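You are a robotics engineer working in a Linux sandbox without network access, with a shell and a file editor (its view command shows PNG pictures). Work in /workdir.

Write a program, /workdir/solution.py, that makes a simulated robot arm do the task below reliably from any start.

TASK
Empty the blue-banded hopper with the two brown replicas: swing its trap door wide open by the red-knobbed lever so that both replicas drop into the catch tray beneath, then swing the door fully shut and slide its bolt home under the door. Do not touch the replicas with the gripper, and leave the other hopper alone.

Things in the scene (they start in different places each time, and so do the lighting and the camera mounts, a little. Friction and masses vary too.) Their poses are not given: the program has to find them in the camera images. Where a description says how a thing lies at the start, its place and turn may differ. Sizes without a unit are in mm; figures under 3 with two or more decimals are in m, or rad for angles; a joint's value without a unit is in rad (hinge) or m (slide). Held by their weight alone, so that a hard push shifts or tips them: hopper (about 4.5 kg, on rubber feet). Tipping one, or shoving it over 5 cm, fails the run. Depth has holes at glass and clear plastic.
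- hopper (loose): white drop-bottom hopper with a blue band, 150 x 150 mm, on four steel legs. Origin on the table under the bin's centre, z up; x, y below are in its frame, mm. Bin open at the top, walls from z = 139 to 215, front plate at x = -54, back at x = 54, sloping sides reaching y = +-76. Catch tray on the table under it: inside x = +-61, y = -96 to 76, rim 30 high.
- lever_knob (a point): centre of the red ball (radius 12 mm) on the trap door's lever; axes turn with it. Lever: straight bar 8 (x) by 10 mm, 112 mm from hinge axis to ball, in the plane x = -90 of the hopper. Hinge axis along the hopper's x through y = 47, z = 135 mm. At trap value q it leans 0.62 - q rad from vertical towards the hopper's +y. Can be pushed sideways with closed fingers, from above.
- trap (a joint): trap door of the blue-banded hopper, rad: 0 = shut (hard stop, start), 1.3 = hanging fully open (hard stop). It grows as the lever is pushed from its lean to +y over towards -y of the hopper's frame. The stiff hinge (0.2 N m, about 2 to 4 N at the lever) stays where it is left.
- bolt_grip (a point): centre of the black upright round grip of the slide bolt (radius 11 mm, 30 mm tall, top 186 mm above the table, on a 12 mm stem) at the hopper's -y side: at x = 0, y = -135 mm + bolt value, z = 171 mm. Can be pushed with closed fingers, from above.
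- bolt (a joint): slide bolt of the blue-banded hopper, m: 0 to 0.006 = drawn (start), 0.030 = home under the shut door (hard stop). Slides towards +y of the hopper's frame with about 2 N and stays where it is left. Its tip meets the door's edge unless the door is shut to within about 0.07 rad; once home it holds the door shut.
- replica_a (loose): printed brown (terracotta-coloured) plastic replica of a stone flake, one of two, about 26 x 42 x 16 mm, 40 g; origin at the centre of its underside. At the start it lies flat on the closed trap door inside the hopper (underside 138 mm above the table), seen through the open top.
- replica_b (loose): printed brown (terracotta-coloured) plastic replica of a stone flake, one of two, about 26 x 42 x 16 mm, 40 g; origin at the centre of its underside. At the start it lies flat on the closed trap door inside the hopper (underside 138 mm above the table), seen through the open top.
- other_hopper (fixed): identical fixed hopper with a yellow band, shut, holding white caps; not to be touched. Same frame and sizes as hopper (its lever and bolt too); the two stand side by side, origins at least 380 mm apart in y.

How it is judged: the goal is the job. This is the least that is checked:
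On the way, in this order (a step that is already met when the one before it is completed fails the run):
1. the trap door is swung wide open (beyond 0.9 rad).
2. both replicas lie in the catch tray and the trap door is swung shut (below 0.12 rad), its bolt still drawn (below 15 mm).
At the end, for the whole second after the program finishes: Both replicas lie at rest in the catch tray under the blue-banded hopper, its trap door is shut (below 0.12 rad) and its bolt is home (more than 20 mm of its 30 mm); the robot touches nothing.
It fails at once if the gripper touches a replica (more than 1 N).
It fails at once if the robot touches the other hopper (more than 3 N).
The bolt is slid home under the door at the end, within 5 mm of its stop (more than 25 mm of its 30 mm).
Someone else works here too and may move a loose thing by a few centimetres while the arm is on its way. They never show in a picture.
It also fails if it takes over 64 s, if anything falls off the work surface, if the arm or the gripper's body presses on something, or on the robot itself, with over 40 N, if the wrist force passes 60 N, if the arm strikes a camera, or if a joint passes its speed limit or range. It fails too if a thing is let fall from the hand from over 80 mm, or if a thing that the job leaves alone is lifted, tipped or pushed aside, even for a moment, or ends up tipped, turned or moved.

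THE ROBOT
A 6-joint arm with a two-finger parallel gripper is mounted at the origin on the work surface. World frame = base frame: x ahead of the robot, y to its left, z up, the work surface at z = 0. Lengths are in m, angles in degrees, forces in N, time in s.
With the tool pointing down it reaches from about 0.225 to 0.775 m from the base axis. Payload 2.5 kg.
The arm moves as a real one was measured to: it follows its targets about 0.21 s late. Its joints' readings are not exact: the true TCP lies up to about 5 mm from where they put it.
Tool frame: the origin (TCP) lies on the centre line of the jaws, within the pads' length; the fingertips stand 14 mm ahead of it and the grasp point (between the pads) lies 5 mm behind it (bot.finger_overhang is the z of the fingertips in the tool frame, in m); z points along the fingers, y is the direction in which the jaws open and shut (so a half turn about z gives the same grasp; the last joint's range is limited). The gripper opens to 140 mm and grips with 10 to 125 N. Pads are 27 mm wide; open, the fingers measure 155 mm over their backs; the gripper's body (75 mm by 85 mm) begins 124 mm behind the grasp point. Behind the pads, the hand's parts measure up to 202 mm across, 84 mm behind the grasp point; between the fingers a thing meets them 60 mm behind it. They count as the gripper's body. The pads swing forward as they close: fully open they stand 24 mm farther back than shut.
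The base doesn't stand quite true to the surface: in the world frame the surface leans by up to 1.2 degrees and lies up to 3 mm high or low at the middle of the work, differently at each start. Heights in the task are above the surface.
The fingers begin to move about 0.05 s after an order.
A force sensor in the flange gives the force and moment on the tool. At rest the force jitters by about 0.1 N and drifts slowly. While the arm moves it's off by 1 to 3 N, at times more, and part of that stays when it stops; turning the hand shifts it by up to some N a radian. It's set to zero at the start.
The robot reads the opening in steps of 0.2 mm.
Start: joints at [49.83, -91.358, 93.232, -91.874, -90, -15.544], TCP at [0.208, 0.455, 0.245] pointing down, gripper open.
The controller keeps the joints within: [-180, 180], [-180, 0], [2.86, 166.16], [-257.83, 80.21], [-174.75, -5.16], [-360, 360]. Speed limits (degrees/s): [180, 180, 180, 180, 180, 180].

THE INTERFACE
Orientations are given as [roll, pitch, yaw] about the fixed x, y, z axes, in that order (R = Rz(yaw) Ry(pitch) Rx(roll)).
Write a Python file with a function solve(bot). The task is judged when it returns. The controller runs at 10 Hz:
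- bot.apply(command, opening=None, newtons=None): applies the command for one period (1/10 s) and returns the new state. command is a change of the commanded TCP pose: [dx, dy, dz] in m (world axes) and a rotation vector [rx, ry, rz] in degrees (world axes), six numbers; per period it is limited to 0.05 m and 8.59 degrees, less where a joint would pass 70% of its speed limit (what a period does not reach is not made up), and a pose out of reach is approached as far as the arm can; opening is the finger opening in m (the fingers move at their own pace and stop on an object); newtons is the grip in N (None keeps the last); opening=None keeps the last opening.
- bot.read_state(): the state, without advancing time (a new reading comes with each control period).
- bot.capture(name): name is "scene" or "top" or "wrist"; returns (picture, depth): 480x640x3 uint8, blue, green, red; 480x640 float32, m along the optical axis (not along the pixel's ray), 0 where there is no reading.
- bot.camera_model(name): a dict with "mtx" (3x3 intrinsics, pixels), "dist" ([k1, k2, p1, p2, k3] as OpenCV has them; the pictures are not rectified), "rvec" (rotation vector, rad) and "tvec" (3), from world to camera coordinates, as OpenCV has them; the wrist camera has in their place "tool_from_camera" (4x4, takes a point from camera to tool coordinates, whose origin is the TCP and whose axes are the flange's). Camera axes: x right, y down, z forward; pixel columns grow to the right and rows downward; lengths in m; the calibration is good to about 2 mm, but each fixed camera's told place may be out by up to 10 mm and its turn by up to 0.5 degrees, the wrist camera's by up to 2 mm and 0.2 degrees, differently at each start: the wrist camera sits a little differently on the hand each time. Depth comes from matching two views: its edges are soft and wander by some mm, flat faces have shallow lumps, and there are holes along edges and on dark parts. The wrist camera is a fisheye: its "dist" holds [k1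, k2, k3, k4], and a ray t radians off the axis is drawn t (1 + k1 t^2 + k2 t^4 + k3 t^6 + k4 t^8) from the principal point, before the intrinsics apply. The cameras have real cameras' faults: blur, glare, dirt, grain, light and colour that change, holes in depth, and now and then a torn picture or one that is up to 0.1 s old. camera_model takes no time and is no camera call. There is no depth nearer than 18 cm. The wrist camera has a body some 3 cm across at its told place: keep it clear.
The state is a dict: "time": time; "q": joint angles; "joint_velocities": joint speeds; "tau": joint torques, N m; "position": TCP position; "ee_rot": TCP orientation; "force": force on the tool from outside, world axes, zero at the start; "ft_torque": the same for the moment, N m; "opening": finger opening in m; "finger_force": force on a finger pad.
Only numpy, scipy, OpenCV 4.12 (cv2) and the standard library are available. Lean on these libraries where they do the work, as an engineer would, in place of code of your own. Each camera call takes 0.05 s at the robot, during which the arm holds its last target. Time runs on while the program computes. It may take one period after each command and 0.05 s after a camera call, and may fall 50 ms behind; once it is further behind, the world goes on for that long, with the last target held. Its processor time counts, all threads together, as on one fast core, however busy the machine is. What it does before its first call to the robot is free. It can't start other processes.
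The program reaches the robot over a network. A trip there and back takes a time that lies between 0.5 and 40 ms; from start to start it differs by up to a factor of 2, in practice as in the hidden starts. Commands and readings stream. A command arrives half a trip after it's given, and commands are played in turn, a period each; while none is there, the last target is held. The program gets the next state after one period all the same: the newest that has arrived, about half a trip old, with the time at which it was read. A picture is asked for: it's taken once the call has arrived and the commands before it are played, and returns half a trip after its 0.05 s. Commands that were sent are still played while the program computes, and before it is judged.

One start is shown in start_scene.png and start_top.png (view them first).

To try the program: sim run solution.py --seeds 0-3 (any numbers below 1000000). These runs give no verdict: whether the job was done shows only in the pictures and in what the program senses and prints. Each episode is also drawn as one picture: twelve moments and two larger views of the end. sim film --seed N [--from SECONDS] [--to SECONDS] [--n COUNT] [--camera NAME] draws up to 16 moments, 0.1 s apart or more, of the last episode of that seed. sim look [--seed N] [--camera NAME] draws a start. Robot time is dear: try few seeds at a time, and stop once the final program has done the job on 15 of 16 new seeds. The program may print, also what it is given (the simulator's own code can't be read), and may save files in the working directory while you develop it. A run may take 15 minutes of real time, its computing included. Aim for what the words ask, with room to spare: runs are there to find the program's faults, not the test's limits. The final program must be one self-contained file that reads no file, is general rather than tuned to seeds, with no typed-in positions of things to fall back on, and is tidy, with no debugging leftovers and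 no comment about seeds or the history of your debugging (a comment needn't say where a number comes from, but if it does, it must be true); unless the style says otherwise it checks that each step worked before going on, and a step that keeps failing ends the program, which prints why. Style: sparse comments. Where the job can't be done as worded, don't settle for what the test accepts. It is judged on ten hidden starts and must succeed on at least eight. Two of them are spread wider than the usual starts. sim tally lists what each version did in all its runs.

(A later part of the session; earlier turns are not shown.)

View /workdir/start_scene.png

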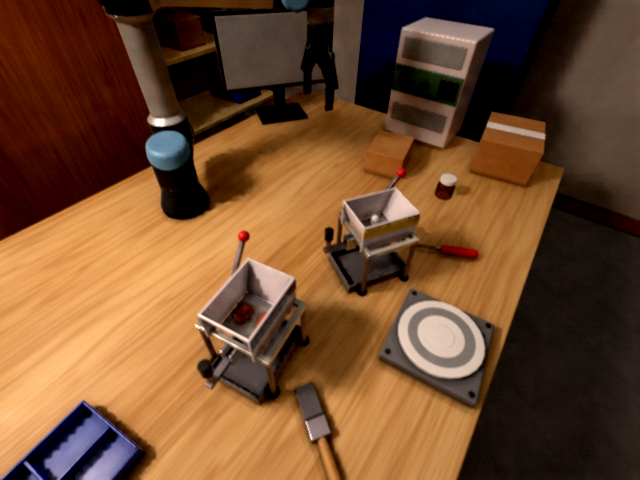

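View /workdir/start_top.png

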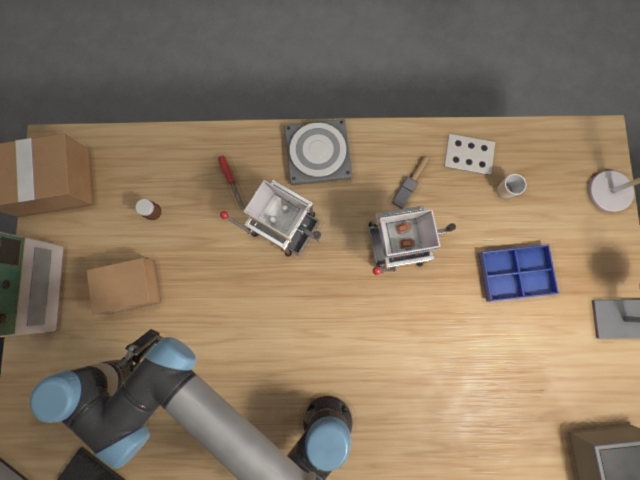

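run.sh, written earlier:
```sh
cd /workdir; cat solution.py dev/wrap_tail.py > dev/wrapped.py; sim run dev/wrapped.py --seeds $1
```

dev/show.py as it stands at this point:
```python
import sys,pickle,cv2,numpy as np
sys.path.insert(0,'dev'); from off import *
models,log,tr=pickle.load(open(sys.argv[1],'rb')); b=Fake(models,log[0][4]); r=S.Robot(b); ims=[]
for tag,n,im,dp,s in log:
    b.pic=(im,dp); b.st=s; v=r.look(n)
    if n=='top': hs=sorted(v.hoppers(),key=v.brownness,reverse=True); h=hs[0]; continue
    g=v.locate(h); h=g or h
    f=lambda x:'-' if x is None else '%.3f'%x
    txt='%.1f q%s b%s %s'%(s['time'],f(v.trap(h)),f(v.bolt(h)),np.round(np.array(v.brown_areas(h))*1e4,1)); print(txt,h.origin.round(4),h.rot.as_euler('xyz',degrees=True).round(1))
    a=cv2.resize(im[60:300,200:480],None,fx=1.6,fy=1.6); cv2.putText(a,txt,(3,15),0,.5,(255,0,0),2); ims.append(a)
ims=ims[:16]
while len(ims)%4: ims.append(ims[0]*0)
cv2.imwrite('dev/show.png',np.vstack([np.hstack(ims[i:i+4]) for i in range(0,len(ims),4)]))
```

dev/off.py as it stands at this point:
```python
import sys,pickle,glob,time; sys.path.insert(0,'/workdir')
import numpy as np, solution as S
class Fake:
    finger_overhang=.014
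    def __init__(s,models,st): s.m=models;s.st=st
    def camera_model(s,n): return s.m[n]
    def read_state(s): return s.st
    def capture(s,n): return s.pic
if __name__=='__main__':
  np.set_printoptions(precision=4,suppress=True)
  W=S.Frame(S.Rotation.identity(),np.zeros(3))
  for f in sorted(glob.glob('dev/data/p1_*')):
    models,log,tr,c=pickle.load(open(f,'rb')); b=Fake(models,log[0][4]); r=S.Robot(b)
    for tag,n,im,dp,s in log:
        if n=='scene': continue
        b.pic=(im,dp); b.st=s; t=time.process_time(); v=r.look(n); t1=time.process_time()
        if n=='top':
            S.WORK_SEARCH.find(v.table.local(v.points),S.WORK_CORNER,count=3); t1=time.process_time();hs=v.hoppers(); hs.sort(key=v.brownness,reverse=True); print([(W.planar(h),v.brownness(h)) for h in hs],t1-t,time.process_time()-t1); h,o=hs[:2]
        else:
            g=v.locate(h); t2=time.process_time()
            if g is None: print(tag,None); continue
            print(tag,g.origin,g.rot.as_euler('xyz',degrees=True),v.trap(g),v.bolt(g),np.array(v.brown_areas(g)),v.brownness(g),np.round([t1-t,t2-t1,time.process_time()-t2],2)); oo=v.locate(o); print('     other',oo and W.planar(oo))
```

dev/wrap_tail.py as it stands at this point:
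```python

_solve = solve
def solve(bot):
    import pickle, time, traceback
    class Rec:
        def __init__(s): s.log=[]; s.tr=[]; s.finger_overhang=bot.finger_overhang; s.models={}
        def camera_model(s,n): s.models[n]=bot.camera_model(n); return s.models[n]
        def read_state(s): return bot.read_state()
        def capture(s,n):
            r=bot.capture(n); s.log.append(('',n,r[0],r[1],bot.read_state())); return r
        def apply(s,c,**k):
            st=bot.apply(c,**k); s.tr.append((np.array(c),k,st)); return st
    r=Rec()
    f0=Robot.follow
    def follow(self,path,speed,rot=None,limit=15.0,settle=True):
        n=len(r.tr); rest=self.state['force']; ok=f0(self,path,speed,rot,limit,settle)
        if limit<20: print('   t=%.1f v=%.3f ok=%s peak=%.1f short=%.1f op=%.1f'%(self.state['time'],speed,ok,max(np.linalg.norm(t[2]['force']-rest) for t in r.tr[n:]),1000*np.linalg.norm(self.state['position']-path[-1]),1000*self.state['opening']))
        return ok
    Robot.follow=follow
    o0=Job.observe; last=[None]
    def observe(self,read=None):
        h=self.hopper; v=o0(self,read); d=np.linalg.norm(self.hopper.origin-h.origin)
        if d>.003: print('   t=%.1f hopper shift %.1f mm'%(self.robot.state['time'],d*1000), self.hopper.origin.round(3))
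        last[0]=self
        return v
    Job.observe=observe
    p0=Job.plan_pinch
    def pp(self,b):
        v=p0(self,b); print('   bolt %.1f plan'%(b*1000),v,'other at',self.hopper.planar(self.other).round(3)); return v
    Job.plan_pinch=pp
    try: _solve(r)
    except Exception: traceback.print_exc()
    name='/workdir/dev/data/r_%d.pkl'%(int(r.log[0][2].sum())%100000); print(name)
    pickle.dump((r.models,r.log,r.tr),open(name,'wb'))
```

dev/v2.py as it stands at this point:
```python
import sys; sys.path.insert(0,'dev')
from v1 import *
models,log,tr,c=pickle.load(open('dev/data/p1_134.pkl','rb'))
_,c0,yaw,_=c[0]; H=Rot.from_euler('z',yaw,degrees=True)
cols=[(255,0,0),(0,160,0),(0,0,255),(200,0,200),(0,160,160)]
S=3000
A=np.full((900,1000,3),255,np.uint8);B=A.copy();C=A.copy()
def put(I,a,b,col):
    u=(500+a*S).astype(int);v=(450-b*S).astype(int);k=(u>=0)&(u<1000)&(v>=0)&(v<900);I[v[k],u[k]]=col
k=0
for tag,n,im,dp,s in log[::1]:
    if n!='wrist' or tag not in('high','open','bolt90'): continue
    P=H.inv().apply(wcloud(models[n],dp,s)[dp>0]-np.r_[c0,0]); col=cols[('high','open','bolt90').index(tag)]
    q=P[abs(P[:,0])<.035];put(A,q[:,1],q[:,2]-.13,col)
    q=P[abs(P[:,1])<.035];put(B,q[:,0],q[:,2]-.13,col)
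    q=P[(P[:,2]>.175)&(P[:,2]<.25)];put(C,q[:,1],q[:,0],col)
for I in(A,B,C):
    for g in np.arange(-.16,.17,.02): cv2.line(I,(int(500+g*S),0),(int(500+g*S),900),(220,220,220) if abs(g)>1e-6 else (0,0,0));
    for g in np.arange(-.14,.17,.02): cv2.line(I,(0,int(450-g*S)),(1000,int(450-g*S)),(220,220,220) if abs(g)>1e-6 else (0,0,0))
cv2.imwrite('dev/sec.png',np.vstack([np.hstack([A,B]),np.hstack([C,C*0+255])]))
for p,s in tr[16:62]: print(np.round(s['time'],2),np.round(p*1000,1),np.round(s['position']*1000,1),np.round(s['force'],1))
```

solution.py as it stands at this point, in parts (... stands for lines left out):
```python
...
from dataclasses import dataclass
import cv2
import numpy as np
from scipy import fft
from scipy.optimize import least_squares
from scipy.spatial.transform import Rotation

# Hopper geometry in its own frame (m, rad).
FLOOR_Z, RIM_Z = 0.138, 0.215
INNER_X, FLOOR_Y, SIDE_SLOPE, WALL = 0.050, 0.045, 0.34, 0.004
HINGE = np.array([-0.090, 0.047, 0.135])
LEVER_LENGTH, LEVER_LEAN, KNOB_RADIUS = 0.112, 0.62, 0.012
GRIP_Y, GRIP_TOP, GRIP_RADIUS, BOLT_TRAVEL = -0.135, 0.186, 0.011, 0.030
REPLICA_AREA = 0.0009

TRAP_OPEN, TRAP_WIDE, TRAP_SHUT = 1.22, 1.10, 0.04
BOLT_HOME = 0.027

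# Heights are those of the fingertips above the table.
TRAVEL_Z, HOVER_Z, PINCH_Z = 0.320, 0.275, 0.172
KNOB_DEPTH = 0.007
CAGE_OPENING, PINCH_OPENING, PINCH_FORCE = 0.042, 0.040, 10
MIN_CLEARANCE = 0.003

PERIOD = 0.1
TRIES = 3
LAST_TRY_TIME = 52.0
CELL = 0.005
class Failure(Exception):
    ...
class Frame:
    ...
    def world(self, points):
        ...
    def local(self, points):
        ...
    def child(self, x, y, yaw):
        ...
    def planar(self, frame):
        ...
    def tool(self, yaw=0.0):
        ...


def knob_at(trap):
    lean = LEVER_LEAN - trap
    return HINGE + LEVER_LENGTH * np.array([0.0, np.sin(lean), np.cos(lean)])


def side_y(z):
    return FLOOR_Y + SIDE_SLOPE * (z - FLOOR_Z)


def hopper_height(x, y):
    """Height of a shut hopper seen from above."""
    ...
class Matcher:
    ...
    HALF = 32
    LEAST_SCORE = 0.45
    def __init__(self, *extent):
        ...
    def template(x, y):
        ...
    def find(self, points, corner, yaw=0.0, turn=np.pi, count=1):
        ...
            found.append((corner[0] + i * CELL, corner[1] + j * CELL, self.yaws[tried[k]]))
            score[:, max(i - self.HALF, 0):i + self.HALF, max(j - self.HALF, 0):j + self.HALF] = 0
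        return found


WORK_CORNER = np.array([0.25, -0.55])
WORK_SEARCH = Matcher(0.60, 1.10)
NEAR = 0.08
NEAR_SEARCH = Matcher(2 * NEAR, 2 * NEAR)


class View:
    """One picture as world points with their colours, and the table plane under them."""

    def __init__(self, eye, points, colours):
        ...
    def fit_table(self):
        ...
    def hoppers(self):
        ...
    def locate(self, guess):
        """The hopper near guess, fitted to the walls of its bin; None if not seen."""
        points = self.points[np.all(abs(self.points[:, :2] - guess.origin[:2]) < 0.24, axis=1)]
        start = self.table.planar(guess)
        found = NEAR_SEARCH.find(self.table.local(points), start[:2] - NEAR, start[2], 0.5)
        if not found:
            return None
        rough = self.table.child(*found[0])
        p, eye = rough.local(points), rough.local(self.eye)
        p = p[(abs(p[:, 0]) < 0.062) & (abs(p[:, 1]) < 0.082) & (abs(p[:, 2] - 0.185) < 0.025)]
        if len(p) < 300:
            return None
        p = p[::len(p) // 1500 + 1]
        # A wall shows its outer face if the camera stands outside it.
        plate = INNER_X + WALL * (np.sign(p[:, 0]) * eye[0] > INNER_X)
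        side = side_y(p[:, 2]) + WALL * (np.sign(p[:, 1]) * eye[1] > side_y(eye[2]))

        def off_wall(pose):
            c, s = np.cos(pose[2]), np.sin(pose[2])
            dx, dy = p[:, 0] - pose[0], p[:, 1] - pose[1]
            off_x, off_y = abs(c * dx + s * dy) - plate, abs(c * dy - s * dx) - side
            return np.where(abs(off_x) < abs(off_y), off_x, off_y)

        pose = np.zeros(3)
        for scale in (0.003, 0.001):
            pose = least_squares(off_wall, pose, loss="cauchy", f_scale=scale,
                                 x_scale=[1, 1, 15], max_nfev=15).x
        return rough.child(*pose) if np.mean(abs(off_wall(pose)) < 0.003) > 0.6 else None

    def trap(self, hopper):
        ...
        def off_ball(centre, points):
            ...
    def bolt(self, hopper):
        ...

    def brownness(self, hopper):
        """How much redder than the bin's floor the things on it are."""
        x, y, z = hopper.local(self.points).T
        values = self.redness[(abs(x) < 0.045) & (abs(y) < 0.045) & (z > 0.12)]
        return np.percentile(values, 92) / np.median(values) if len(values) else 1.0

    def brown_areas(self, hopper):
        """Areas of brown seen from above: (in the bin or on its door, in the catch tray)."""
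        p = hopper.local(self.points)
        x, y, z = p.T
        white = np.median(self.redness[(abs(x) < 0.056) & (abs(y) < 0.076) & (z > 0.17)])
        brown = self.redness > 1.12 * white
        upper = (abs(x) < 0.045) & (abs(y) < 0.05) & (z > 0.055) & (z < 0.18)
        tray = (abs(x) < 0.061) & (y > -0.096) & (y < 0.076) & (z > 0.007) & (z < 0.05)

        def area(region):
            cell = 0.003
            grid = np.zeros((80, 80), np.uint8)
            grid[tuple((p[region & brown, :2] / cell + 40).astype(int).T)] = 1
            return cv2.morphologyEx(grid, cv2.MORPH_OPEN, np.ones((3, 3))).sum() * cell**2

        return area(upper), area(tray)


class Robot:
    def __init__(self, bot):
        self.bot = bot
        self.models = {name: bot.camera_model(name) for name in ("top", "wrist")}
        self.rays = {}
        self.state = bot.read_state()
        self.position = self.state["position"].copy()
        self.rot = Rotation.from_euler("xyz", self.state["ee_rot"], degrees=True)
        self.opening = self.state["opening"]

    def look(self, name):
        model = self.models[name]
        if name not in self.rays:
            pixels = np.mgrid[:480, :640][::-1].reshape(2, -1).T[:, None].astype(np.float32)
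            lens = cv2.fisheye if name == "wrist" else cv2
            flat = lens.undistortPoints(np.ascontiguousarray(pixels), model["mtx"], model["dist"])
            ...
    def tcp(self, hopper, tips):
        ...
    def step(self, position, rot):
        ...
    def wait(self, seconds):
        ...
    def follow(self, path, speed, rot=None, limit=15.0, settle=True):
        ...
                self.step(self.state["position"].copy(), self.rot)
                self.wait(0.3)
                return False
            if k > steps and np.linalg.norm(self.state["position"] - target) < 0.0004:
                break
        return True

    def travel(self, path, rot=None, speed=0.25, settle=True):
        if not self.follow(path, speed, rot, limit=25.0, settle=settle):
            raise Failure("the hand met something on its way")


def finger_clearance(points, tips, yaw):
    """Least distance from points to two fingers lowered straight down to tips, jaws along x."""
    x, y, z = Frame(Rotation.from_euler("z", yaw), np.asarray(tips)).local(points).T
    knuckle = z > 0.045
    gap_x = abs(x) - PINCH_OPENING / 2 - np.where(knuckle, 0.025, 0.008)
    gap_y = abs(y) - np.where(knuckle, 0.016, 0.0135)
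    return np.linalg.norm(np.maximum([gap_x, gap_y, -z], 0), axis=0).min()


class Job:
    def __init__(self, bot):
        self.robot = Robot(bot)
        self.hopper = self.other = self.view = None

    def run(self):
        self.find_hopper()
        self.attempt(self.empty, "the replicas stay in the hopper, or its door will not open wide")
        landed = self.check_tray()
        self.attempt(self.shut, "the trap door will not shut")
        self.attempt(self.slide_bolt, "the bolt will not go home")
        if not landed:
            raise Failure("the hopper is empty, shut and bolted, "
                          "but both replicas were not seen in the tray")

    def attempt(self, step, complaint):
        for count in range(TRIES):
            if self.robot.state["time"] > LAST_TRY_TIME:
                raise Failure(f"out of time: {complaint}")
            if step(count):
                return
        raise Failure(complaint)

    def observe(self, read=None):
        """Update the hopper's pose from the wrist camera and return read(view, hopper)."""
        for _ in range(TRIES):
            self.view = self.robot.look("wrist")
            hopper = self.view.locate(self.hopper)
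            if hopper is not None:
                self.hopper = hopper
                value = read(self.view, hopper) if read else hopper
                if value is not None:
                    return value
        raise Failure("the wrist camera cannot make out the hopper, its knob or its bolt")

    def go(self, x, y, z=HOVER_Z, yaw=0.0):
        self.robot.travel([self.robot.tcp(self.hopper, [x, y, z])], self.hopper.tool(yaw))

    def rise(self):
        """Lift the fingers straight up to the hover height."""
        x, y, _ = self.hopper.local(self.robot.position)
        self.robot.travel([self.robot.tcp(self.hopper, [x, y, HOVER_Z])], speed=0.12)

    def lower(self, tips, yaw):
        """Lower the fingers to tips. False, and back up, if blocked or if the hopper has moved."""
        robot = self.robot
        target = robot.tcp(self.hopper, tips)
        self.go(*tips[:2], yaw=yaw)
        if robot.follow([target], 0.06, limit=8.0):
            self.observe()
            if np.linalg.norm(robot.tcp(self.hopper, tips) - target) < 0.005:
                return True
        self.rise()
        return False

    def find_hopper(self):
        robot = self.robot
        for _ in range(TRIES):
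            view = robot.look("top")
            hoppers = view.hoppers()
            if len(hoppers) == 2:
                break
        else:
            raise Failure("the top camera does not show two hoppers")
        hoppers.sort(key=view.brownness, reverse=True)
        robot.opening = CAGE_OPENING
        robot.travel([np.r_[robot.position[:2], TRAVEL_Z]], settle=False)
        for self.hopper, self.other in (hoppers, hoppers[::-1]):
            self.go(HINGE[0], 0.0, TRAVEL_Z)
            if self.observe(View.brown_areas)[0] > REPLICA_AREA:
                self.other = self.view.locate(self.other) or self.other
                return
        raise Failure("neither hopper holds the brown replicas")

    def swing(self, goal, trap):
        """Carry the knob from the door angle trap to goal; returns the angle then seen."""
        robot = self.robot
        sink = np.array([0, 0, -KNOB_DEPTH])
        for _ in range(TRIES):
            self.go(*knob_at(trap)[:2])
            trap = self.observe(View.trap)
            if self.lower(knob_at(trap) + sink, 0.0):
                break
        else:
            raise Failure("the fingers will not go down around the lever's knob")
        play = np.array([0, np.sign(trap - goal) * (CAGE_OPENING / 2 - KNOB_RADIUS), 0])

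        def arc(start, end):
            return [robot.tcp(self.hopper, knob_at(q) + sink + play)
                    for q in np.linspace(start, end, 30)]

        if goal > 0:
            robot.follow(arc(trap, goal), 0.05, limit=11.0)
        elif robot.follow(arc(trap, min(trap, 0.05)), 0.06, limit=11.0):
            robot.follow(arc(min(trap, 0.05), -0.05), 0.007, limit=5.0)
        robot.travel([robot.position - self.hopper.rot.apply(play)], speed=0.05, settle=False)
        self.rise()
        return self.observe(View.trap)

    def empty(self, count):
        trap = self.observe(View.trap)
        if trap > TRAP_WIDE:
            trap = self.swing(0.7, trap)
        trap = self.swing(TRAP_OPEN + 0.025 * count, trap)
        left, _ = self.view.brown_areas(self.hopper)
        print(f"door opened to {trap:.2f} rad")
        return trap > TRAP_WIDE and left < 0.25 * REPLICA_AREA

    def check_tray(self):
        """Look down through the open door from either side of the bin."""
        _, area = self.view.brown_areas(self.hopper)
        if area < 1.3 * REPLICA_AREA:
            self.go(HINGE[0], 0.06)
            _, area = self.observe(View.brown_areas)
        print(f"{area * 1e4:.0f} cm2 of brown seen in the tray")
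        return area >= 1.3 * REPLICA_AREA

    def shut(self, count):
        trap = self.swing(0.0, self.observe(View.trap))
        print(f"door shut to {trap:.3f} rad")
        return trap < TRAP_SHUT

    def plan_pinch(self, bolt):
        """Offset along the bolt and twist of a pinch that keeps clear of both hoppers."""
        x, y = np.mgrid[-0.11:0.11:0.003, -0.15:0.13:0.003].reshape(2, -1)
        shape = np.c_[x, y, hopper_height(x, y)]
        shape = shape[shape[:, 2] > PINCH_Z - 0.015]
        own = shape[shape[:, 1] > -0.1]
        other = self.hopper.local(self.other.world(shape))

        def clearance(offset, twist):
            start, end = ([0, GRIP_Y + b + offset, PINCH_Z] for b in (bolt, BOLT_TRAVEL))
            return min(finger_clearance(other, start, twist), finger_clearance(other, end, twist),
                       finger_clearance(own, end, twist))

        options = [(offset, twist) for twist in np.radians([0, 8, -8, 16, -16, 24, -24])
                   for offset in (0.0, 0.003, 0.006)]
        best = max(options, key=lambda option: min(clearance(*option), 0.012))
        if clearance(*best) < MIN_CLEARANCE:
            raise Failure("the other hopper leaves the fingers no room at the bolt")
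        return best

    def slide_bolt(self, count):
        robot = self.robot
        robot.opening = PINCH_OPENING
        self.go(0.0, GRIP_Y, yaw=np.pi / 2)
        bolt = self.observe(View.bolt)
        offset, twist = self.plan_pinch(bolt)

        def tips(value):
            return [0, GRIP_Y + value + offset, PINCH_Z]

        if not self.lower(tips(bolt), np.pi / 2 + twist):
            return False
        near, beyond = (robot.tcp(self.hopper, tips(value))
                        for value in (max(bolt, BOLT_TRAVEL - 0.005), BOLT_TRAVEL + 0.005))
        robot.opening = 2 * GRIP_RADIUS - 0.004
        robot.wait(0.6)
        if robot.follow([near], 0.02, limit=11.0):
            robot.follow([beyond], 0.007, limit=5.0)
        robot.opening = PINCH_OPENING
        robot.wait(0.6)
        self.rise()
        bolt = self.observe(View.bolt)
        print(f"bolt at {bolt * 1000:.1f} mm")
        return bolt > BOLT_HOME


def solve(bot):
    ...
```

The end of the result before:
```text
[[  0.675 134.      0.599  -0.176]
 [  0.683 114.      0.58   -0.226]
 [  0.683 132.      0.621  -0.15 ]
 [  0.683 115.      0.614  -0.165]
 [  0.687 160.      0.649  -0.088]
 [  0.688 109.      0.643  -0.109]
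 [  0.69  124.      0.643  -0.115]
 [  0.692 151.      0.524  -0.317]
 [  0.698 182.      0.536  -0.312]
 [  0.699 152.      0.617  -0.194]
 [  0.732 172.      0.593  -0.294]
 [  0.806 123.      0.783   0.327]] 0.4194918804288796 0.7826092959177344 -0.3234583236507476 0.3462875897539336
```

```bash
cd /workdir; python3 - <<'E'
s=open('solution.py').read()
a=s.index('    def brown_areas'); b=s.index('class Robot')
s=s[:a]+'''    def load(self, hopper, trap):
        """Area covered by things that lie on the trap door."""
        p = hopper.local(self.points)
        clear = (abs(p[:, 0]) < INNER_X - 0.004) & (abs(p[:, 1]) < side_y(p[:, 2]) - 0.004)
        door = door_frame(trap).local(p[clear | (p[:, 2] < FLOOR_Z - 0.01)])
        x, y, z = door.T
        return covered(door[(abs(x) < INNER_X) & (y < -0.005) & (y > -0.085)
                            & (z > 0.009) & (z < 0.025)])

    def catch(self, hopper, trap):
        """Area covered by things that lie in the catch tray."""
        p = hopper.local(self.points)
        x, y, z = p.T
        _, along, above = door_frame(trap).local(p).T
        on_door = (abs(above) < 0.008) & (along > -0.105)
        return covered(p[(abs(x) < 0.058) & (y > -0.093) & (y < 0.073)
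                         & (z > 0.009) & (z < 0.045) & ~on_door])


'''+s[b:]
s=s.replace('''def side_y(z):''','''def door_frame(trap):
    return Frame(Rotation.from_euler("x", trap), HINGE * [0, 1, 1])


def covered(points, cell=0.003):
    """Area that points near the origin cover in x and y, without specks and thin lines."""
    grid = np.zeros((80, 80), np.uint8)
    grid[tuple((points[:, :2] / cell + 40).astype(int).T)] = 1
    return cv2.morphologyEx(grid, cv2.MORPH_OPEN, np.ones((3, 3))).sum() * cell**2


def side_y(z):''')
s=s.replace("NEAR = 0.08","NEAR = 0.10").replace("< 0.24, axis=1","< NEAR + 0.16, axis=1")
open('solution.py','w').write(s)
t=open('dev/show.py').read()
t=t.replace("np.round(np.array(v.brown_areas(h))*1e4,1))","np.round([v.load(h,v.trap(h) or 0)*1e4,v.catch(h,v.trap(h) or 0)*1e4,v.brownness(h)],2))")
open('dev/show.py','w').write(t)
t=open('dev/off.py').read()
t=t.replace("np.array(v.brown_areas(g)),","v.load(g,0),").replace("oo and W.planar(oo))","oo and (v.load(oo,0),v.brownness(oo)))")
open('dev/off.py','w').write(t)
E
python3 dev/show.py dev/data/r_81679.pkl; python3 dev/show.py dev/data/r_2063.pkl; python3 dev/off.py
```

```text
3.8 q0.002 b0.005 [22.32  0.    1.42] [ 0.5981 -0.142  -0.0016] [-0.   0.9 10.6]
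3.9 q0.008 b0.005 [22.32  0.    1.42] [ 0.5981 -0.1417 -0.0016] [-0.   0.9 10.5]
5.1 q-0.003 b0.006 [22.59  0.    1.55] [ 0.599  -0.1414 -0.0013] [ 0.   0.9 10.9]
7.0 q0.000 b0.005 [23.94  0.    1.43] [ 0.599  -0.1413 -0.0012] [ 0.   0.8 10.5]
11.7 q1.210 b0.005 [ 0.   16.02  1.04] [ 0.5979 -0.1419 -0.0015] [-0.   0.9 10.5]
11.7 q1.207 b0.006 [ 0.   16.56  1.03] [ 0.5978 -0.1419 -0.0015] [-0.   0.9 10.5]
12.3 q1.206 b0.006 [ 0.   14.31  1.04] [ 0.5977 -0.142  -0.0015] [-0.   0.9 10.6]
14.2 q1.208 b0.005 [ 0.   15.93  1.03] [ 0.5977 -0.1419 -0.0016] [-0.   0.9 10.6]
20.2 q0.002 b0.006 [0.   0.   1.01] [ 0.5991 -0.1414 -0.0012] [ 0.   0.9 10.5]
22.5 q0.001 b0.005 [0.   0.   1.01] [ 0.5966 -0.1429 -0.0025] [-0.1  0.9 10.7]
25.3 q- b0.005 [0.   0.   1.01] [ 0.5966 -0.1426 -0.0024] [-0.1  0.9 10.5]
31.1 q-0.001 b0.031 [0.   0.   1.01] [ 0.5971 -0.1429 -0.0023] [-0.1  0.9 10.5]
2.8 q0.004 b0.007 [22.05  0.    1.41] [ 0.5573  0.1268 -0.0014] [ 0.7 -0.3 -9.5]
2.8 q0.005 b0.006 [22.23  0.    1.41] [ 0.5575  0.1268 -0.0013] [ 0.7 -0.3 -9.4]
4.0 q0.001 b0.007 [23.49  0.    1.36] [ 0.5573  0.1269 -0.0011] [ 0.8 -0.2 -9.5]
6.0 q0.006 b0.007 [23.85  0.    1.38] [ 0.5574  0.1272 -0.0009] [ 0.8 -0.2 -9.4]
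10.7 q1.237 b0.006 [ 0.   17.46  1.05] [ 0.5571  0.127  -0.0009] [ 0.7 -0.2 -9.3]
10.8 q1.237 b0.006 [ 0.   17.55  1.04] [ 0.557   0.1269 -0.001 ] [ 0.7 -0.2 -9.4]
11.4 q1.236 b0.006 [ 0.   17.82  1.04] [ 0.5571  0.1266 -0.001 ] [ 0.7 -0.3 -9.2]
13.3 q1.233 b0.006 [ 0.   17.37  1.04] [ 0.557   0.1269 -0.0008] [ 0.7 -0.3 -9.2]
16.5 q0.724 b0.007 [ 0.   10.35  1.02] [ 0.5573  0.127  -0.0009] [ 0.8 -0.2 -9.2]
17.1 q0.720 b0.007 [ 0.   11.43  1.02] [ 0.5574  0.1269 -0.001 ] [ 0.8 -0.2 -9.1]
18.7 q0.722 b0.006 [ 0.   10.71  1.03] [ 0.5574  0.1271 -0.0009] [ 0.8 -0.3 -9.3]
22.0 q1.263 b0.006 [ 0.   17.73  1.04] [ 0.5571  0.127  -0.0009] [ 0.7 -0.3 -9.2]
22.0 q1.267 b0.006 [ 0.   18.09  1.05] [ 0.5571  0.1269 -0.0009] [ 0.7 -0.2 -9.4]
22.6 q1.266 b0.006 [ 0.   16.56  1.05] [ 0.5571  0.1267 -0.001 ] [ 0.7 -0.3 -9.3]
24.6 q1.263 b0.006 [ 0.   16.74  1.04] [ 0.557   0.127  -0.0008] [ 0.7 -0.3 -9.2]
27.8 q0.719 b0.006 [0.   9.99 1.03] [ 0.5573  0.127  -0.0009] [ 0.7 -0.2 -9.2]
28.4 q0.718 b0.006 [ 0.   10.08  1.02] [ 0.5573  0.1269 -0.0011] [ 0.8 -0.2 -9.3]
30.0 q0.721 b0.006 [ 0.   11.43  1.02] [ 0.5573  0.1271 -0.0009] [ 0.8 -0.3 -9.3]
33.2 q1.294 b0.006 [ 0.   17.28  1.07] [ 0.557   0.1268 -0.0009] [ 0.7 -0.2 -9.3]
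[(array([ 0.5899, -0.125 ,  0.2095]), np.float32(1.4474432)), (array([ 0.6349,  0.155 , -0.4887]), np.float32(1.0211852))] 1.2645307150000002 0.5184289529999999
high [ 0.5985 -0.1418 -0.0016] [ 0.0071  0.8807 10.6248] 0.00037608236324049304 0.005029343922503593 0.0021420000000000002 1.4969195 [0.26 0.09 0.1 ]
     other (np.float64(0.0), np.float32(1.0097518))
high [ 0.5987 -0.1419 -0.0015] [ 0.0074  0.8633 10.6138] -0.007326609390356342 0.005817466187906434 0.00216 1.4984667 [0.1  0.09 0.18]
     other (np.float64(0.0), np.float32(1.0094758))
knob [ 0.599  -0.1413 -0.0013] [ 0.028   0.8622 10.4968] 0.0011591228574028278 0.006123029065550956 0.002232 1.5522938 [0.09 0.1  0.14]
     other (np.float64(0.0), np.float32(1.0092827))
knob [ 0.5991 -0.1412 -0.0012] [ 0.0248  0.8583 10.3947] 0.005435013878721917 0.005745361580696218 0.002295 1.5561361 [0.1  0.09 0.11]
     other (np.float64(0.0), np.float32(1.0088631))
open [ 0.5978 -0.1419 -0.0015] [-0.0098  0.8835 10.4202] -0.0020395470562388773 0.005772972728361858 0.0021780000000000002 1.5009779 [0.08 0.08 0.12]
     other (np.float64(0.0), np.float32(1.0095766))
bolt0 [ 0.5969 -0.1427 -0.0021] [-0.0326  0.8853 10.7149] -0.000567060777575068 0.00497605097117107 0.0022860000000000003 1.5557991 [0.08 0.08 0.11]
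     other (np.float64(0.0), np.float32(1.0129765))
bolt90 [ 0.5968 -0.1428 -0.0024] [-0.0891  0.8471 10.448 ] -0.00045101188541751824 0.005090741796053788 0.002223 1.53428 [0.08 0.09 0.1 ]
     other None
bolt-90 None
[(array([ 0.57  ,  0.135 , -0.1397]), np.float32(1.4580504)), (array([ 0.475 , -0.155 , -0.2095]), np.float32(1.0471882))] 1.7905028849999995 0.419268026000001
high [ 0.5573  0.1267 -0.0014] [ 0.744  -0.2465 -9.4312] 0.0068262617827996586 0.005953675641291345 0.0021420000000000002 1.1755185 [0.23 0.09 0.11]
     other (np.float64(0.0), np.float32(1.0100503))
high [ 0.5572  0.1268 -0.0014] [ 0.7497 -0.2393 -9.6608] 0.007057576072019178 0.006144645177437513 0.002169 1.1747538 [0.09 0.08 0.13]
     other (np.float64(0.0), np.float32(1.0089079))
knob [ 0.5574  0.127  -0.0011] [ 0.7842 -0.2453 -9.2113] 0.002969262123553751 0.006396717392796736 0.002412 1.4126984 [0.1  0.09 0.11]
     other (np.float64(0.0), np.float32(1.0362322))
knob [ 0.5573  0.127  -0.0012] [ 0.7797 -0.2508 -9.3629] 0.004091304400557605 0.00667152929233944 0.002295 1.4122137 [0.09 0.08 0.13]
     other (np.float64(0.0), np.float32(1.0341828))
open [ 0.5571  0.1268 -0.0011] [ 0.7335 -0.2418 -9.3518] 0.002335109289817172 0.006170957344373368 0.002376 1.3983021 [0.1  0.1  0.11]
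     other (np.float64(0.000108), np.float32(1.0080807))
bolt0 [ 0.5564  0.1263 -0.0017] [ 0.6805 -0.2705 -9.0556] 0.0041266317935815255 0.006783865813952961 0.0022860000000000003 1.3595338 [0.08 0.09 0.14]
     other (np.float64(0.0), np.float32(1.0148435))
bolt90 [ 0.559   0.1272 -0.0015] [ 0.7979 -0.3388 -9.468 ] 0.003720919795436317 0.005985064013163982 0.002349 1.2990377 [0.09 0.08 0.11]
     other None
bolt-90 None
```

```bash
cd /workdir; python3 - <<'E'
s=open('solution.py').read()
a=s.index('class Job'); b=s.index('    def plan_pinch')
s=s[:a]+'''class Job:
    def __init__(self, bot):
        self.robot = Robot(bot)
        self.hopper = self.other = self.view = None
        self.trap = 0.0

    def run(self):
        self.find_hopper()
        self.attempt(self.empty, "the door will not open wide, or a replica stays on it")
        landed = self.check_tray()
        self.attempt(self.shut, "the trap door will not shut")
        self.attempt(self.slide_bolt, "the bolt will not go home")
        if not landed:
            raise Failure("the hopper is empty, shut and bolted, "
                          "but two replicas could not be seen in the tray")

    def attempt(self, step, complaint):
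        for _ in range(TRIES):
            if self.robot.state["time"] > LAST_TRY_TIME:
                raise Failure(f"out of time: {complaint}")
            if step():
                return
        raise Failure(complaint)

    def observe(self):
        """Update the hopper's pose from the wrist camera; False if it is not seen."""
        for _ in range(TRIES):
            self.view = self.robot.look("wrist")
            hopper = self.view.locate(self.hopper)
            if hopper is not None:
                self.hopper = hopper
                return True
        return False

    def measure(self, read, x, y, yaw=0.0):
        """read(view, hopper) of something at x, y; after a miss, look again from further back."""
        for back in (0.0, 0.015, 0.030):
            if back:
                self.go(x - back * np.cos(yaw), y - back * np.sin(yaw), yaw=yaw)
            value = read(self.view, self.hopper) if self.observe() else None
            if value is not None:
                return value
        raise Failure(f"the wrist camera cannot make out the hopper's {read.__name__}")

    def go(self, x, y, z=HOVER_Z, yaw=0.0):
        self.robot.travel(self.robot.tcp(self.hopper, [x, y, z]), self.hopper.tool(yaw))

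    def rise(self):
        """Lift the fingers straight up to the hover height."""
        x, y, _ = self.hopper.local(self.robot.position)
        self.robot.travel(self.robot.tcp(self.hopper, [x, y, HOVER_Z]), speed=0.12)

    def lower(self, tips, yaw=0.0):
        """Lower the fingers to tips. False, and back up, if blocked or if the hopper has moved."""
        robot = self.robot
        target = robot.tcp(self.hopper, tips)

        def hopper_stayed():
            return self.observe() and np.linalg.norm(robot.tcp(self.hopper, tips) - target) < 0.005

        self.go(*tips[:2], yaw=yaw)
        if not hopper_stayed():
            return False
        target = robot.tcp(self.hopper, tips)
        if robot.follow([target], 0.06, limit=8.0) and hopper_stayed():
            return True
        self.rise()
        return False

    def find_hopper(self):
        robot = self.robot
        for _ in range(TRIES):
            view = robot.look("top")
            hoppers = view.hoppers()
            if len(hoppers) == 2:
                break
        else:
            raise Failure("the top camera does not show two hoppers")
        hoppers.sort(key=view.brownness, reverse=True)
        robot.opening = CAGE_OPENING
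        robot.travel(np.r_[robot.position[:2], TRAVEL_Z], settle=False)
        for self.hopper, self.other in (hoppers, hoppers[::-1], hoppers):
            self.go(HINGE[0], 0.0, TRAVEL_Z)
            brown = self.measure(View.brownness, HINGE[0], 0.0) > 1.05
            if brown and self.view.load(self.hopper, 0.0) > TWO_REPLICAS:
                self.other = self.view.locate(self.other) or self.other
                return
        raise Failure("neither hopper holds the brown replicas")

    def read_trap(self):
        self.trap = self.measure(View.trap, *knob_at(self.trap)[:2])

    def swing(self, goal):
        """Carry the knob to the door angle goal, then read where the door stands."""
        robot = self.robot
        self.go(*knob_at(self.trap)[:2])
        self.read_trap()
        start = self.trap
        if not self.lower(knob_at(start) - [0, 0, KNOB_DEPTH]):
            return
        play = np.array([0, np.sign(start - goal) * (CAGE_OPENING / 2 - KNOB_RADIUS), 0])

        def arc(first, last):
            # The pad rises as the ball rolls on it, so that its friction does not hold the ball down.
            angles = np.linspace(first, last, 30)
            depths = KNOB_DEPTH - KNOB_RADIUS * np.minimum(abs(angles - start), 0.5)
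            return [robot.tcp(self.hopper, knob_at(q) + play - [0, 0, depth])
                    for q, depth in zip(angles, depths)]

        if goal > 0:
            robot.follow(arc(start, goal), 0.05, limit=12.0)
        elif robot.follow(arc(start, min(start, 0.05)), 0.06, limit=12.0):
            robot.follow(arc(min(start, 0.05), -0.05), 0.006, limit=4.5)
        robot.travel(robot.position - self.hopper.rot.apply(play), speed=0.05, settle=False)
        self.rise()
        self.trap = goal
        self.read_trap()

    def empty(self):
        if self.trap > TRAP_WIDE:
            self.swing(TRAP_OPEN / 2)
        self.swing(TRAP_OPEN)
        print(f"door at {self.trap:.2f} rad")
        return self.trap > TRAP_WIDE and self.view.load(self.hopper, self.trap) < NO_REPLICA

    def check_tray(self):
        """Look down through the open door, and from its far side if that shows too little."""
        area = self.view.catch(self.hopper, self.trap)
        if area < TWO_REPLICAS:
            self.go(HINGE[0], 0.06)
            self.observe()
            area = self.view.catch(self.hopper, self.trap)
        print(f"things cover {area * 1e4:.0f} cm2 of the tray")
        return area >= TWO_REPLICAS

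    def shut(self):
        self.swing(0.0)
        print(f"door at {self.trap:.3f} rad")
        return self.trap < TRAP_SHUT

'''+s[b:]
s=s.replace("def slide_bolt(self, count):","def slide_bolt(self):").replace("self.observe(View.bolt)","self.measure(View.bolt, 0.0, GRIP_Y, np.pi / 2)")
s=s.replace("REPLICA_AREA = 0.0009\n","\n# Areas covered as seen from above (m^2).\nNO_REPLICA, TWO_REPLICAS = 0.0003, 0.0012\n")
s=s.replace("KNOB_DEPTH = 0.007","KNOB_DEPTH = 0.011")
a=s.index('    def travel(self'); b=s.index('def finger_clearance')
s=s[:a]+'''    def travel(self, target, rot=None, speed=0.25, settle=True):
        """A straight move through free space."""
        rot = self.rot if rot is None else rot
        for _ in range(TRIES):
            if not self.follow([target], speed, rot, limit=25.0, settle=settle):
                raise Failure("the hand met something on its way")
            if not settle or np.linalg.norm(self.state["position"] - target) < 0.002:
                return
            self.wait(0.3)
            self.take_pose()
        raise Failure("the arm cannot reach its target")


'''+s[b:]
s=s.replace('''        self.position = self.state["position"].copy()
        self.rot = Rotation.from_euler("xyz", self.state["ee_rot"], degrees=True)
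        self.opening = self.state["opening"]
''','''        self.opening = self.state["opening"]
        self.take_pose()

    def take_pose(self):
        """Take the pose of the resting arm as the commanded one."""
        self.position = self.state["position"].copy()
        self.rot = Rotation.from_euler("xyz", self.state["ee_rot"], degrees=True)
''')
s=s.replace("robot.follow([beyond], 0.007, limit=5.0)","robot.follow([beyond], 0.006, limit=4.5)").replace("limit=11.0","limit=12.0")
open('solution.py','w').write(s)
t=open('dev/wrap_tail.py').read()
t=t.replace("def observe(self,read=None):","def observe(self):").replace("o0(self,read)","o0(self)").replace("        last[0]=self\n","        if not v: print('   NOT SEEN')\n")
open('dev/wrap_tail.py','w').write(t)
import sys; sys.path.insert(0,'dev')
from off import *
models,log,tr,c=pickle.load(open('dev/data/p1_134.pkl','rb')); b=Fake(models,log[0][4]); r=S.Robot(b)
b.pic=log[0][2:4]; v=r.look('top'); o=sorted(v.hoppers(),key=v.brownness)[0]
b.pic=log[-1][2:4]; b.st=log[-1][4]; v=r.look('wrist'); o=v.locate(o); print(v.load(o,0),v.brownness(o))
E
sh dev/run.sh 136; sh dev/run.sh 138;  sh dev/run.sh 195
```

```text
0.0 1.0110252
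seed 136: ran (33.0 s, 0.34 s of it while the program computed)
  peaks (forces smoothed over 0.04 s; joint_speed as a share of its limit): {'wrist_N': 11.71, 'joint_speed': 0.52}
  printed:
       t=2.9 hopper shift 16.9 mm [0.592 0.085 0.   ]
       t=6.2 v=0.060 ok=True peak=1.0 short=0.3 op=42.0
       t=9.7 v=0.050 ok=True peak=4.8 short=0.3 op=42.0
    door at 1.20 rad
    things cover 22 cm2 of the tray
       t=13.6 v=0.060 ok=True peak=1.0 short=0.3 op=42.0
       t=16.5 v=0.060 ok=True peak=5.7 short=0.4 op=42.0
       t=18.4 v=0.006 ok=False peak=7.2 short=4.6 op=42.0
    door at 0.003 rad
       t=22.1 hopper shift 4.2 mm [ 0.588  0.085 -0.   ]
       bolt 2.4 plan (0.006, np.float64(-0.13962634015954636)) other at [ 0.073 -0.271  0.003]
       t=25.0 v=0.060 ok=True peak=1.4 short=0.4 op=40.0
       t=27.6 v=0.020 ok=True peak=5.1 short=1.1 op=21.0
       t=29.6 v=0.006 ok=False peak=8.6 short=4.1 op=21.0
    bolt at 30.8 mm
    done: replicas in the tray, door shut, bolt home
    /workdir/dev/data/r_73354.pkl
seed 136 drawn, picture: /workdir/pics/film_7_136.png
1 run
seed 138: ran (32.64 s, 0.38 s of it while the program computed)
  peaks (forces smoothed over 0.04 s; joint_speed as a share of its limit): {'wrist_N': 12.93, 'joint_speed': 0.51}
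  printed:
       t=2.9 hopper shift 5.3 mm [ 0.589  0.13  -0.002]
       t=6.1 v=0.060 ok=True peak=1.0 short=0.2 op=42.0
       t=9.5 v=0.050 ok=True peak=4.3 short=0.4 op=42.0
    door at 1.19 rad
    things cover 23 cm2 of the tray
       t=13.5 v=0.060 ok=True peak=1.7 short=0.2 op=42.0
       t=16.3 v=0.060 ok=True peak=5.8 short=0.4 op=42.0
       t=18.1 v=0.006 ok=False peak=7.6 short=5.3 op=42.0
    door at 0.001 rad
       t=21.8 hopper shift 6.1 mm [ 0.584  0.128 -0.003]
       bolt 6.7 plan (0.0, np.float64(0.0)) other at [-0.042 -0.278 -0.484]
       t=24.8 v=0.060 ok=True peak=1.0 short=0.4 op=40.0
       t=27.2 v=0.020 ok=True peak=2.5 short=1.0 op=21.0
       t=29.2 v=0.006 ok=False peak=8.3 short=3.6 op=21.0
    bolt at 30.9 mm
    done: replicas in the tray, door shut, bolt home
    /workdir/dev/data/r_85099.pkl
seed 138 drawn, picture: /workdir/pics/film_8_138.png
1 run
seed 195: ran (33.14 s, 0.31 s of it while the program computed)
  peaks (forces smoothed over 0.04 s; joint_speed as a share of its limit): {'wrist_N': 12.16, 'joint_speed': 0.52}
  printed:
       t=3.0 hopper shift 3.8 mm [0.632 0.077 0.001]
       t=6.2 v=0.060 ok=True peak=1.8 short=0.3 op=42.0
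       t=9.7 v=0.050 ok=True peak=4.4 short=0.3 op=42.0
    door at 1.21 rad
    things cover 15 cm2 of the tray
       t=13.7 v=0.060 ok=True peak=1.7 short=0.3 op=42.0
       t=16.6 v=0.060 ok=True peak=6.0 short=0.3 op=42.0
       t=18.8 v=0.006 ok=False peak=9.3 short=2.9 op=42.0
    door at 0.002 rad
       bolt 4.9 plan (0.0, np.float64(0.0)) other at [-0.091 -0.249 -0.059]
       t=25.2 v=0.060 ok=True peak=1.5 short=0.4 op=40.0
       t=27.8 v=0.020 ok=True peak=6.2 short=0.6 op=21.0
       t=29.7 v=0.006 ok=False peak=8.1 short=4.0 op=21.0
    bolt at 31.0 mm
    done: replicas in the tray, door shut, bolt home
    /workdir/dev/data/r_84310.pkl
seed 195 drawn, picture: /workdir/pics/film_9_195.png
1 run
```

View /workdir/pics/film_7_136.png

```bash
cd /workdir; sim film --seed 136 --from 23 --to 31 --n 8; python3 dev/show.py dev/data/r_73354.pkl; python3 - <<'E'
import sys; sys.path.insert(0,'dev')
from off import *
for f in ('r_73354','r_85099','r_84310'):
    models,log,tr=pickle.load(open('dev/data/%s.pkl'%f,'rb')); b=Fake(models,log[0][4]); r=S.Robot(b)
    b.pic=log[0][2:4]; v=r.look('top'); o,h=sorted(v.hoppers(),key=v.brownness)
    first=None
    for _,n,im,dp,s in log[1:]:
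        b.pic=(im,dp); b.st=s; v=r.look(n); g=v.locate(h); oo=v.locate(o)
        print(f,round(s['time'],1),g.origin.round(4), oo and g.planar(oo).round(4))
E
```

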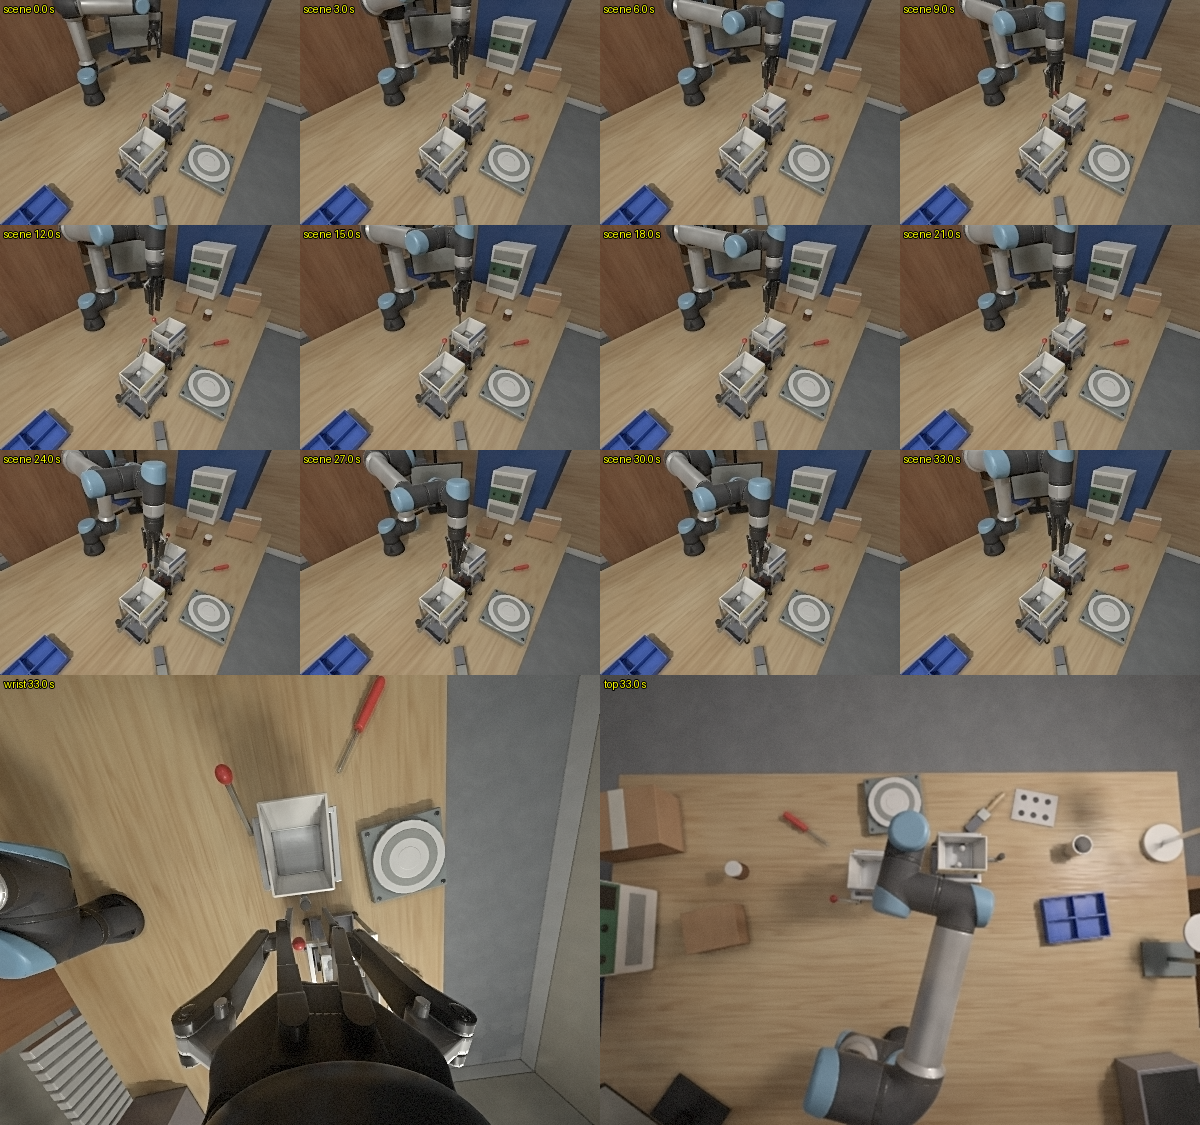

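```text
picture: /workdir/pics/part_0_136.png
3.0 q0.001 b0.004 [20.25  0.    1.55] [5.921e-01 8.510e-02 2.000e-04] [ 0.4 -0.  -2.9]
4.2 q0.005 b0.004 [23.22  0.    1.52] [ 5.922e-01  8.600e-02 -1.000e-04] [ 0.5 -0.  -3. ]
4.8 q0.002 b0.003 [23.22  0.    1.52] [ 5.922e-01  8.610e-02 -1.000e-04] [ 0.5 -0.  -3. ]
6.3 q-0.001 b0.004 [23.04  0.    1.52] [ 5.92e-01  8.61e-02 -2.00e-04] [ 0.5 -0.  -2.9]
11.0 q1.200 b0.003 [ 0.   21.78  1.03] [5.914e-01 8.500e-02 3.000e-04] [ 0.4 -0.  -2.8]
11.6 q1.203 b0.003 [ 0.   20.7   1.03] [5.914e-01 8.500e-02 2.000e-04] [ 0.4 -0.  -2.8]
12.2 q1.203 b0.003 [ 0.   21.06  1.03] [5.914e-01 8.500e-02 3.000e-04] [ 0.4 -0.  -2.8]
13.7 q1.203 b0.003 [ 0.   20.52  1.03] [5.913e-01 8.500e-02 1.000e-04] [ 0.4 -0.  -2.9]
19.8 q0.003 b0.003 [0. 0. 1.] [ 5.922e-01  8.610e-02 -1.000e-04] [ 0.5 -0.  -2.9]
22.1 q-0.005 b0.002 [0. 0. 1.] [ 5.882e-01  8.470e-02 -4.000e-04] [ 0.3  0.1 -2.6]
22.9 q0.004 b0.002 [0. 0. 1.] [ 5.884e-01  8.510e-02 -4.000e-04] [ 0.3  0.1 -3.1]
25.1 q- b0.003 [0. 0. 1.] [ 0.5883  0.0851 -0.0007] [ 0.4  0.1 -2.8]
31.6 q0.005 b0.031 [0. 0. 1.] [ 5.885e-01  8.520e-02 -3.000e-04] [ 0.4  0.1 -3. ]
r_73354 3.0 [5.921e-01 8.510e-02 2.000e-04] [ 0.071  -0.2715  0.0082]
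r_73354 4.2 [ 5.922e-01  8.600e-02 -1.000e-04] [ 0.072  -0.271   0.0131]
r_73354 4.8 [ 5.922e-01  8.610e-02 -1.000e-04] [ 0.0721 -0.271   0.0165]
r_73354 6.3 [ 5.92e-01  8.61e-02 -2.00e-04] None
r_73354 11.0 [5.914e-01 8.500e-02 3.000e-04] [ 0.0709 -0.2715  0.0104]
r_73354 11.6 [5.914e-01 8.500e-02 2.000e-04] [ 0.0711 -0.2714  0.0129]
r_73354 12.2 [5.913e-01 8.500e-02 3.000e-04] [ 0.0711 -0.2715  0.0132]
r_73354 13.7 [5.913e-01 8.500e-02 1.000e-04] [ 0.0713 -0.2712  0.0125]
r_73354 19.8 [ 5.922e-01  8.600e-02 -1.000e-04] [ 0.0717 -0.2711  0.0153]
r_73354 22.1 [ 5.882e-01  8.470e-02 -4.000e-04] None
r_73354 22.9 [ 5.884e-01  8.500e-02 -4.000e-04] None
r_73354 25.1 [ 0.5883  0.0851 -0.0007] None
r_73354 31.6 [ 5.886e-01  8.520e-02 -3.000e-04] None
r_85099 2.9 [ 0.5892  0.1299 -0.0023] [-0.048  -0.2794 -0.4854]
r_85099 4.2 [ 0.5894  0.1309 -0.0027] [-0.0472 -0.2794 -0.4824]
r_85099 4.7 [ 0.5894  0.1309 -0.0026] [-0.0478 -0.2794 -0.4839]
r_85099 6.2 [ 0.5893  0.1308 -0.0028] [-0.0472 -0.2793 -0.4829]
r_85099 10.9 [ 0.5889  0.1297 -0.0022] [-0.0475 -0.2794 -0.4846]
r_85099 11.5 [ 0.5888  0.1299 -0.0022] [-0.0472 -0.2795 -0.481 ]
r_85099 12.1 [ 0.5888  0.1296 -0.0022] [-0.0467 -0.2794 -0.4795]
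r_85099 13.5 [ 0.5887  0.1295 -0.0024] [-0.0473 -0.2795 -0.4805]
r_85099 19.5 [ 0.5894  0.1308 -0.0025] [-0.0481 -0.2793 -0.4872]
r_85099 21.9 [ 0.584   0.1279 -0.0029] None
r_85099 22.6 [ 0.5839  0.1281 -0.003 ] None
r_85099 24.8 [ 0.5841  0.128  -0.0031] None
r_85099 31.3 [ 0.584   0.1282 -0.0029] None
r_84310 3.1 [0.6319 0.0767 0.0011] [-0.0881 -0.2502 -0.0538]
r_84310 4.3 [0.6327 0.0773 0.0012] [-0.0872 -0.2506 -0.0544]
r_84310 4.8 [0.6327 0.0773 0.0012] [-0.0877 -0.2504 -0.0567]
r_84310 6.3 [0.6326 0.0773 0.0013] [-0.0883 -0.2498 -0.0604]
r_84310 11.1 [0.6314 0.0769 0.0013] [-0.088  -0.25   -0.0564]
r_84310 11.7 [0.6315 0.0769 0.0012] [-0.0878 -0.2503 -0.0544]
r_84310 12.3 [0.6316 0.0769 0.0012] [-0.0884 -0.2498 -0.0579]
r_84310 13.7 [0.6316 0.0769 0.0014] [-0.0877 -0.2502 -0.0595]
r_84310 20.2 [0.6327 0.0772 0.0013] [-0.0875 -0.2503 -0.0563]
r_84310 22.5 [6.332e-01 7.550e-02 4.000e-04] None
r_84310 23.1 [6.334e-01 7.570e-02 5.000e-04] None
r_84310 25.3 [0.6329 0.0761 0.0007] None
r_84310 31.8 [0.6337 0.0757 0.0007] None
```

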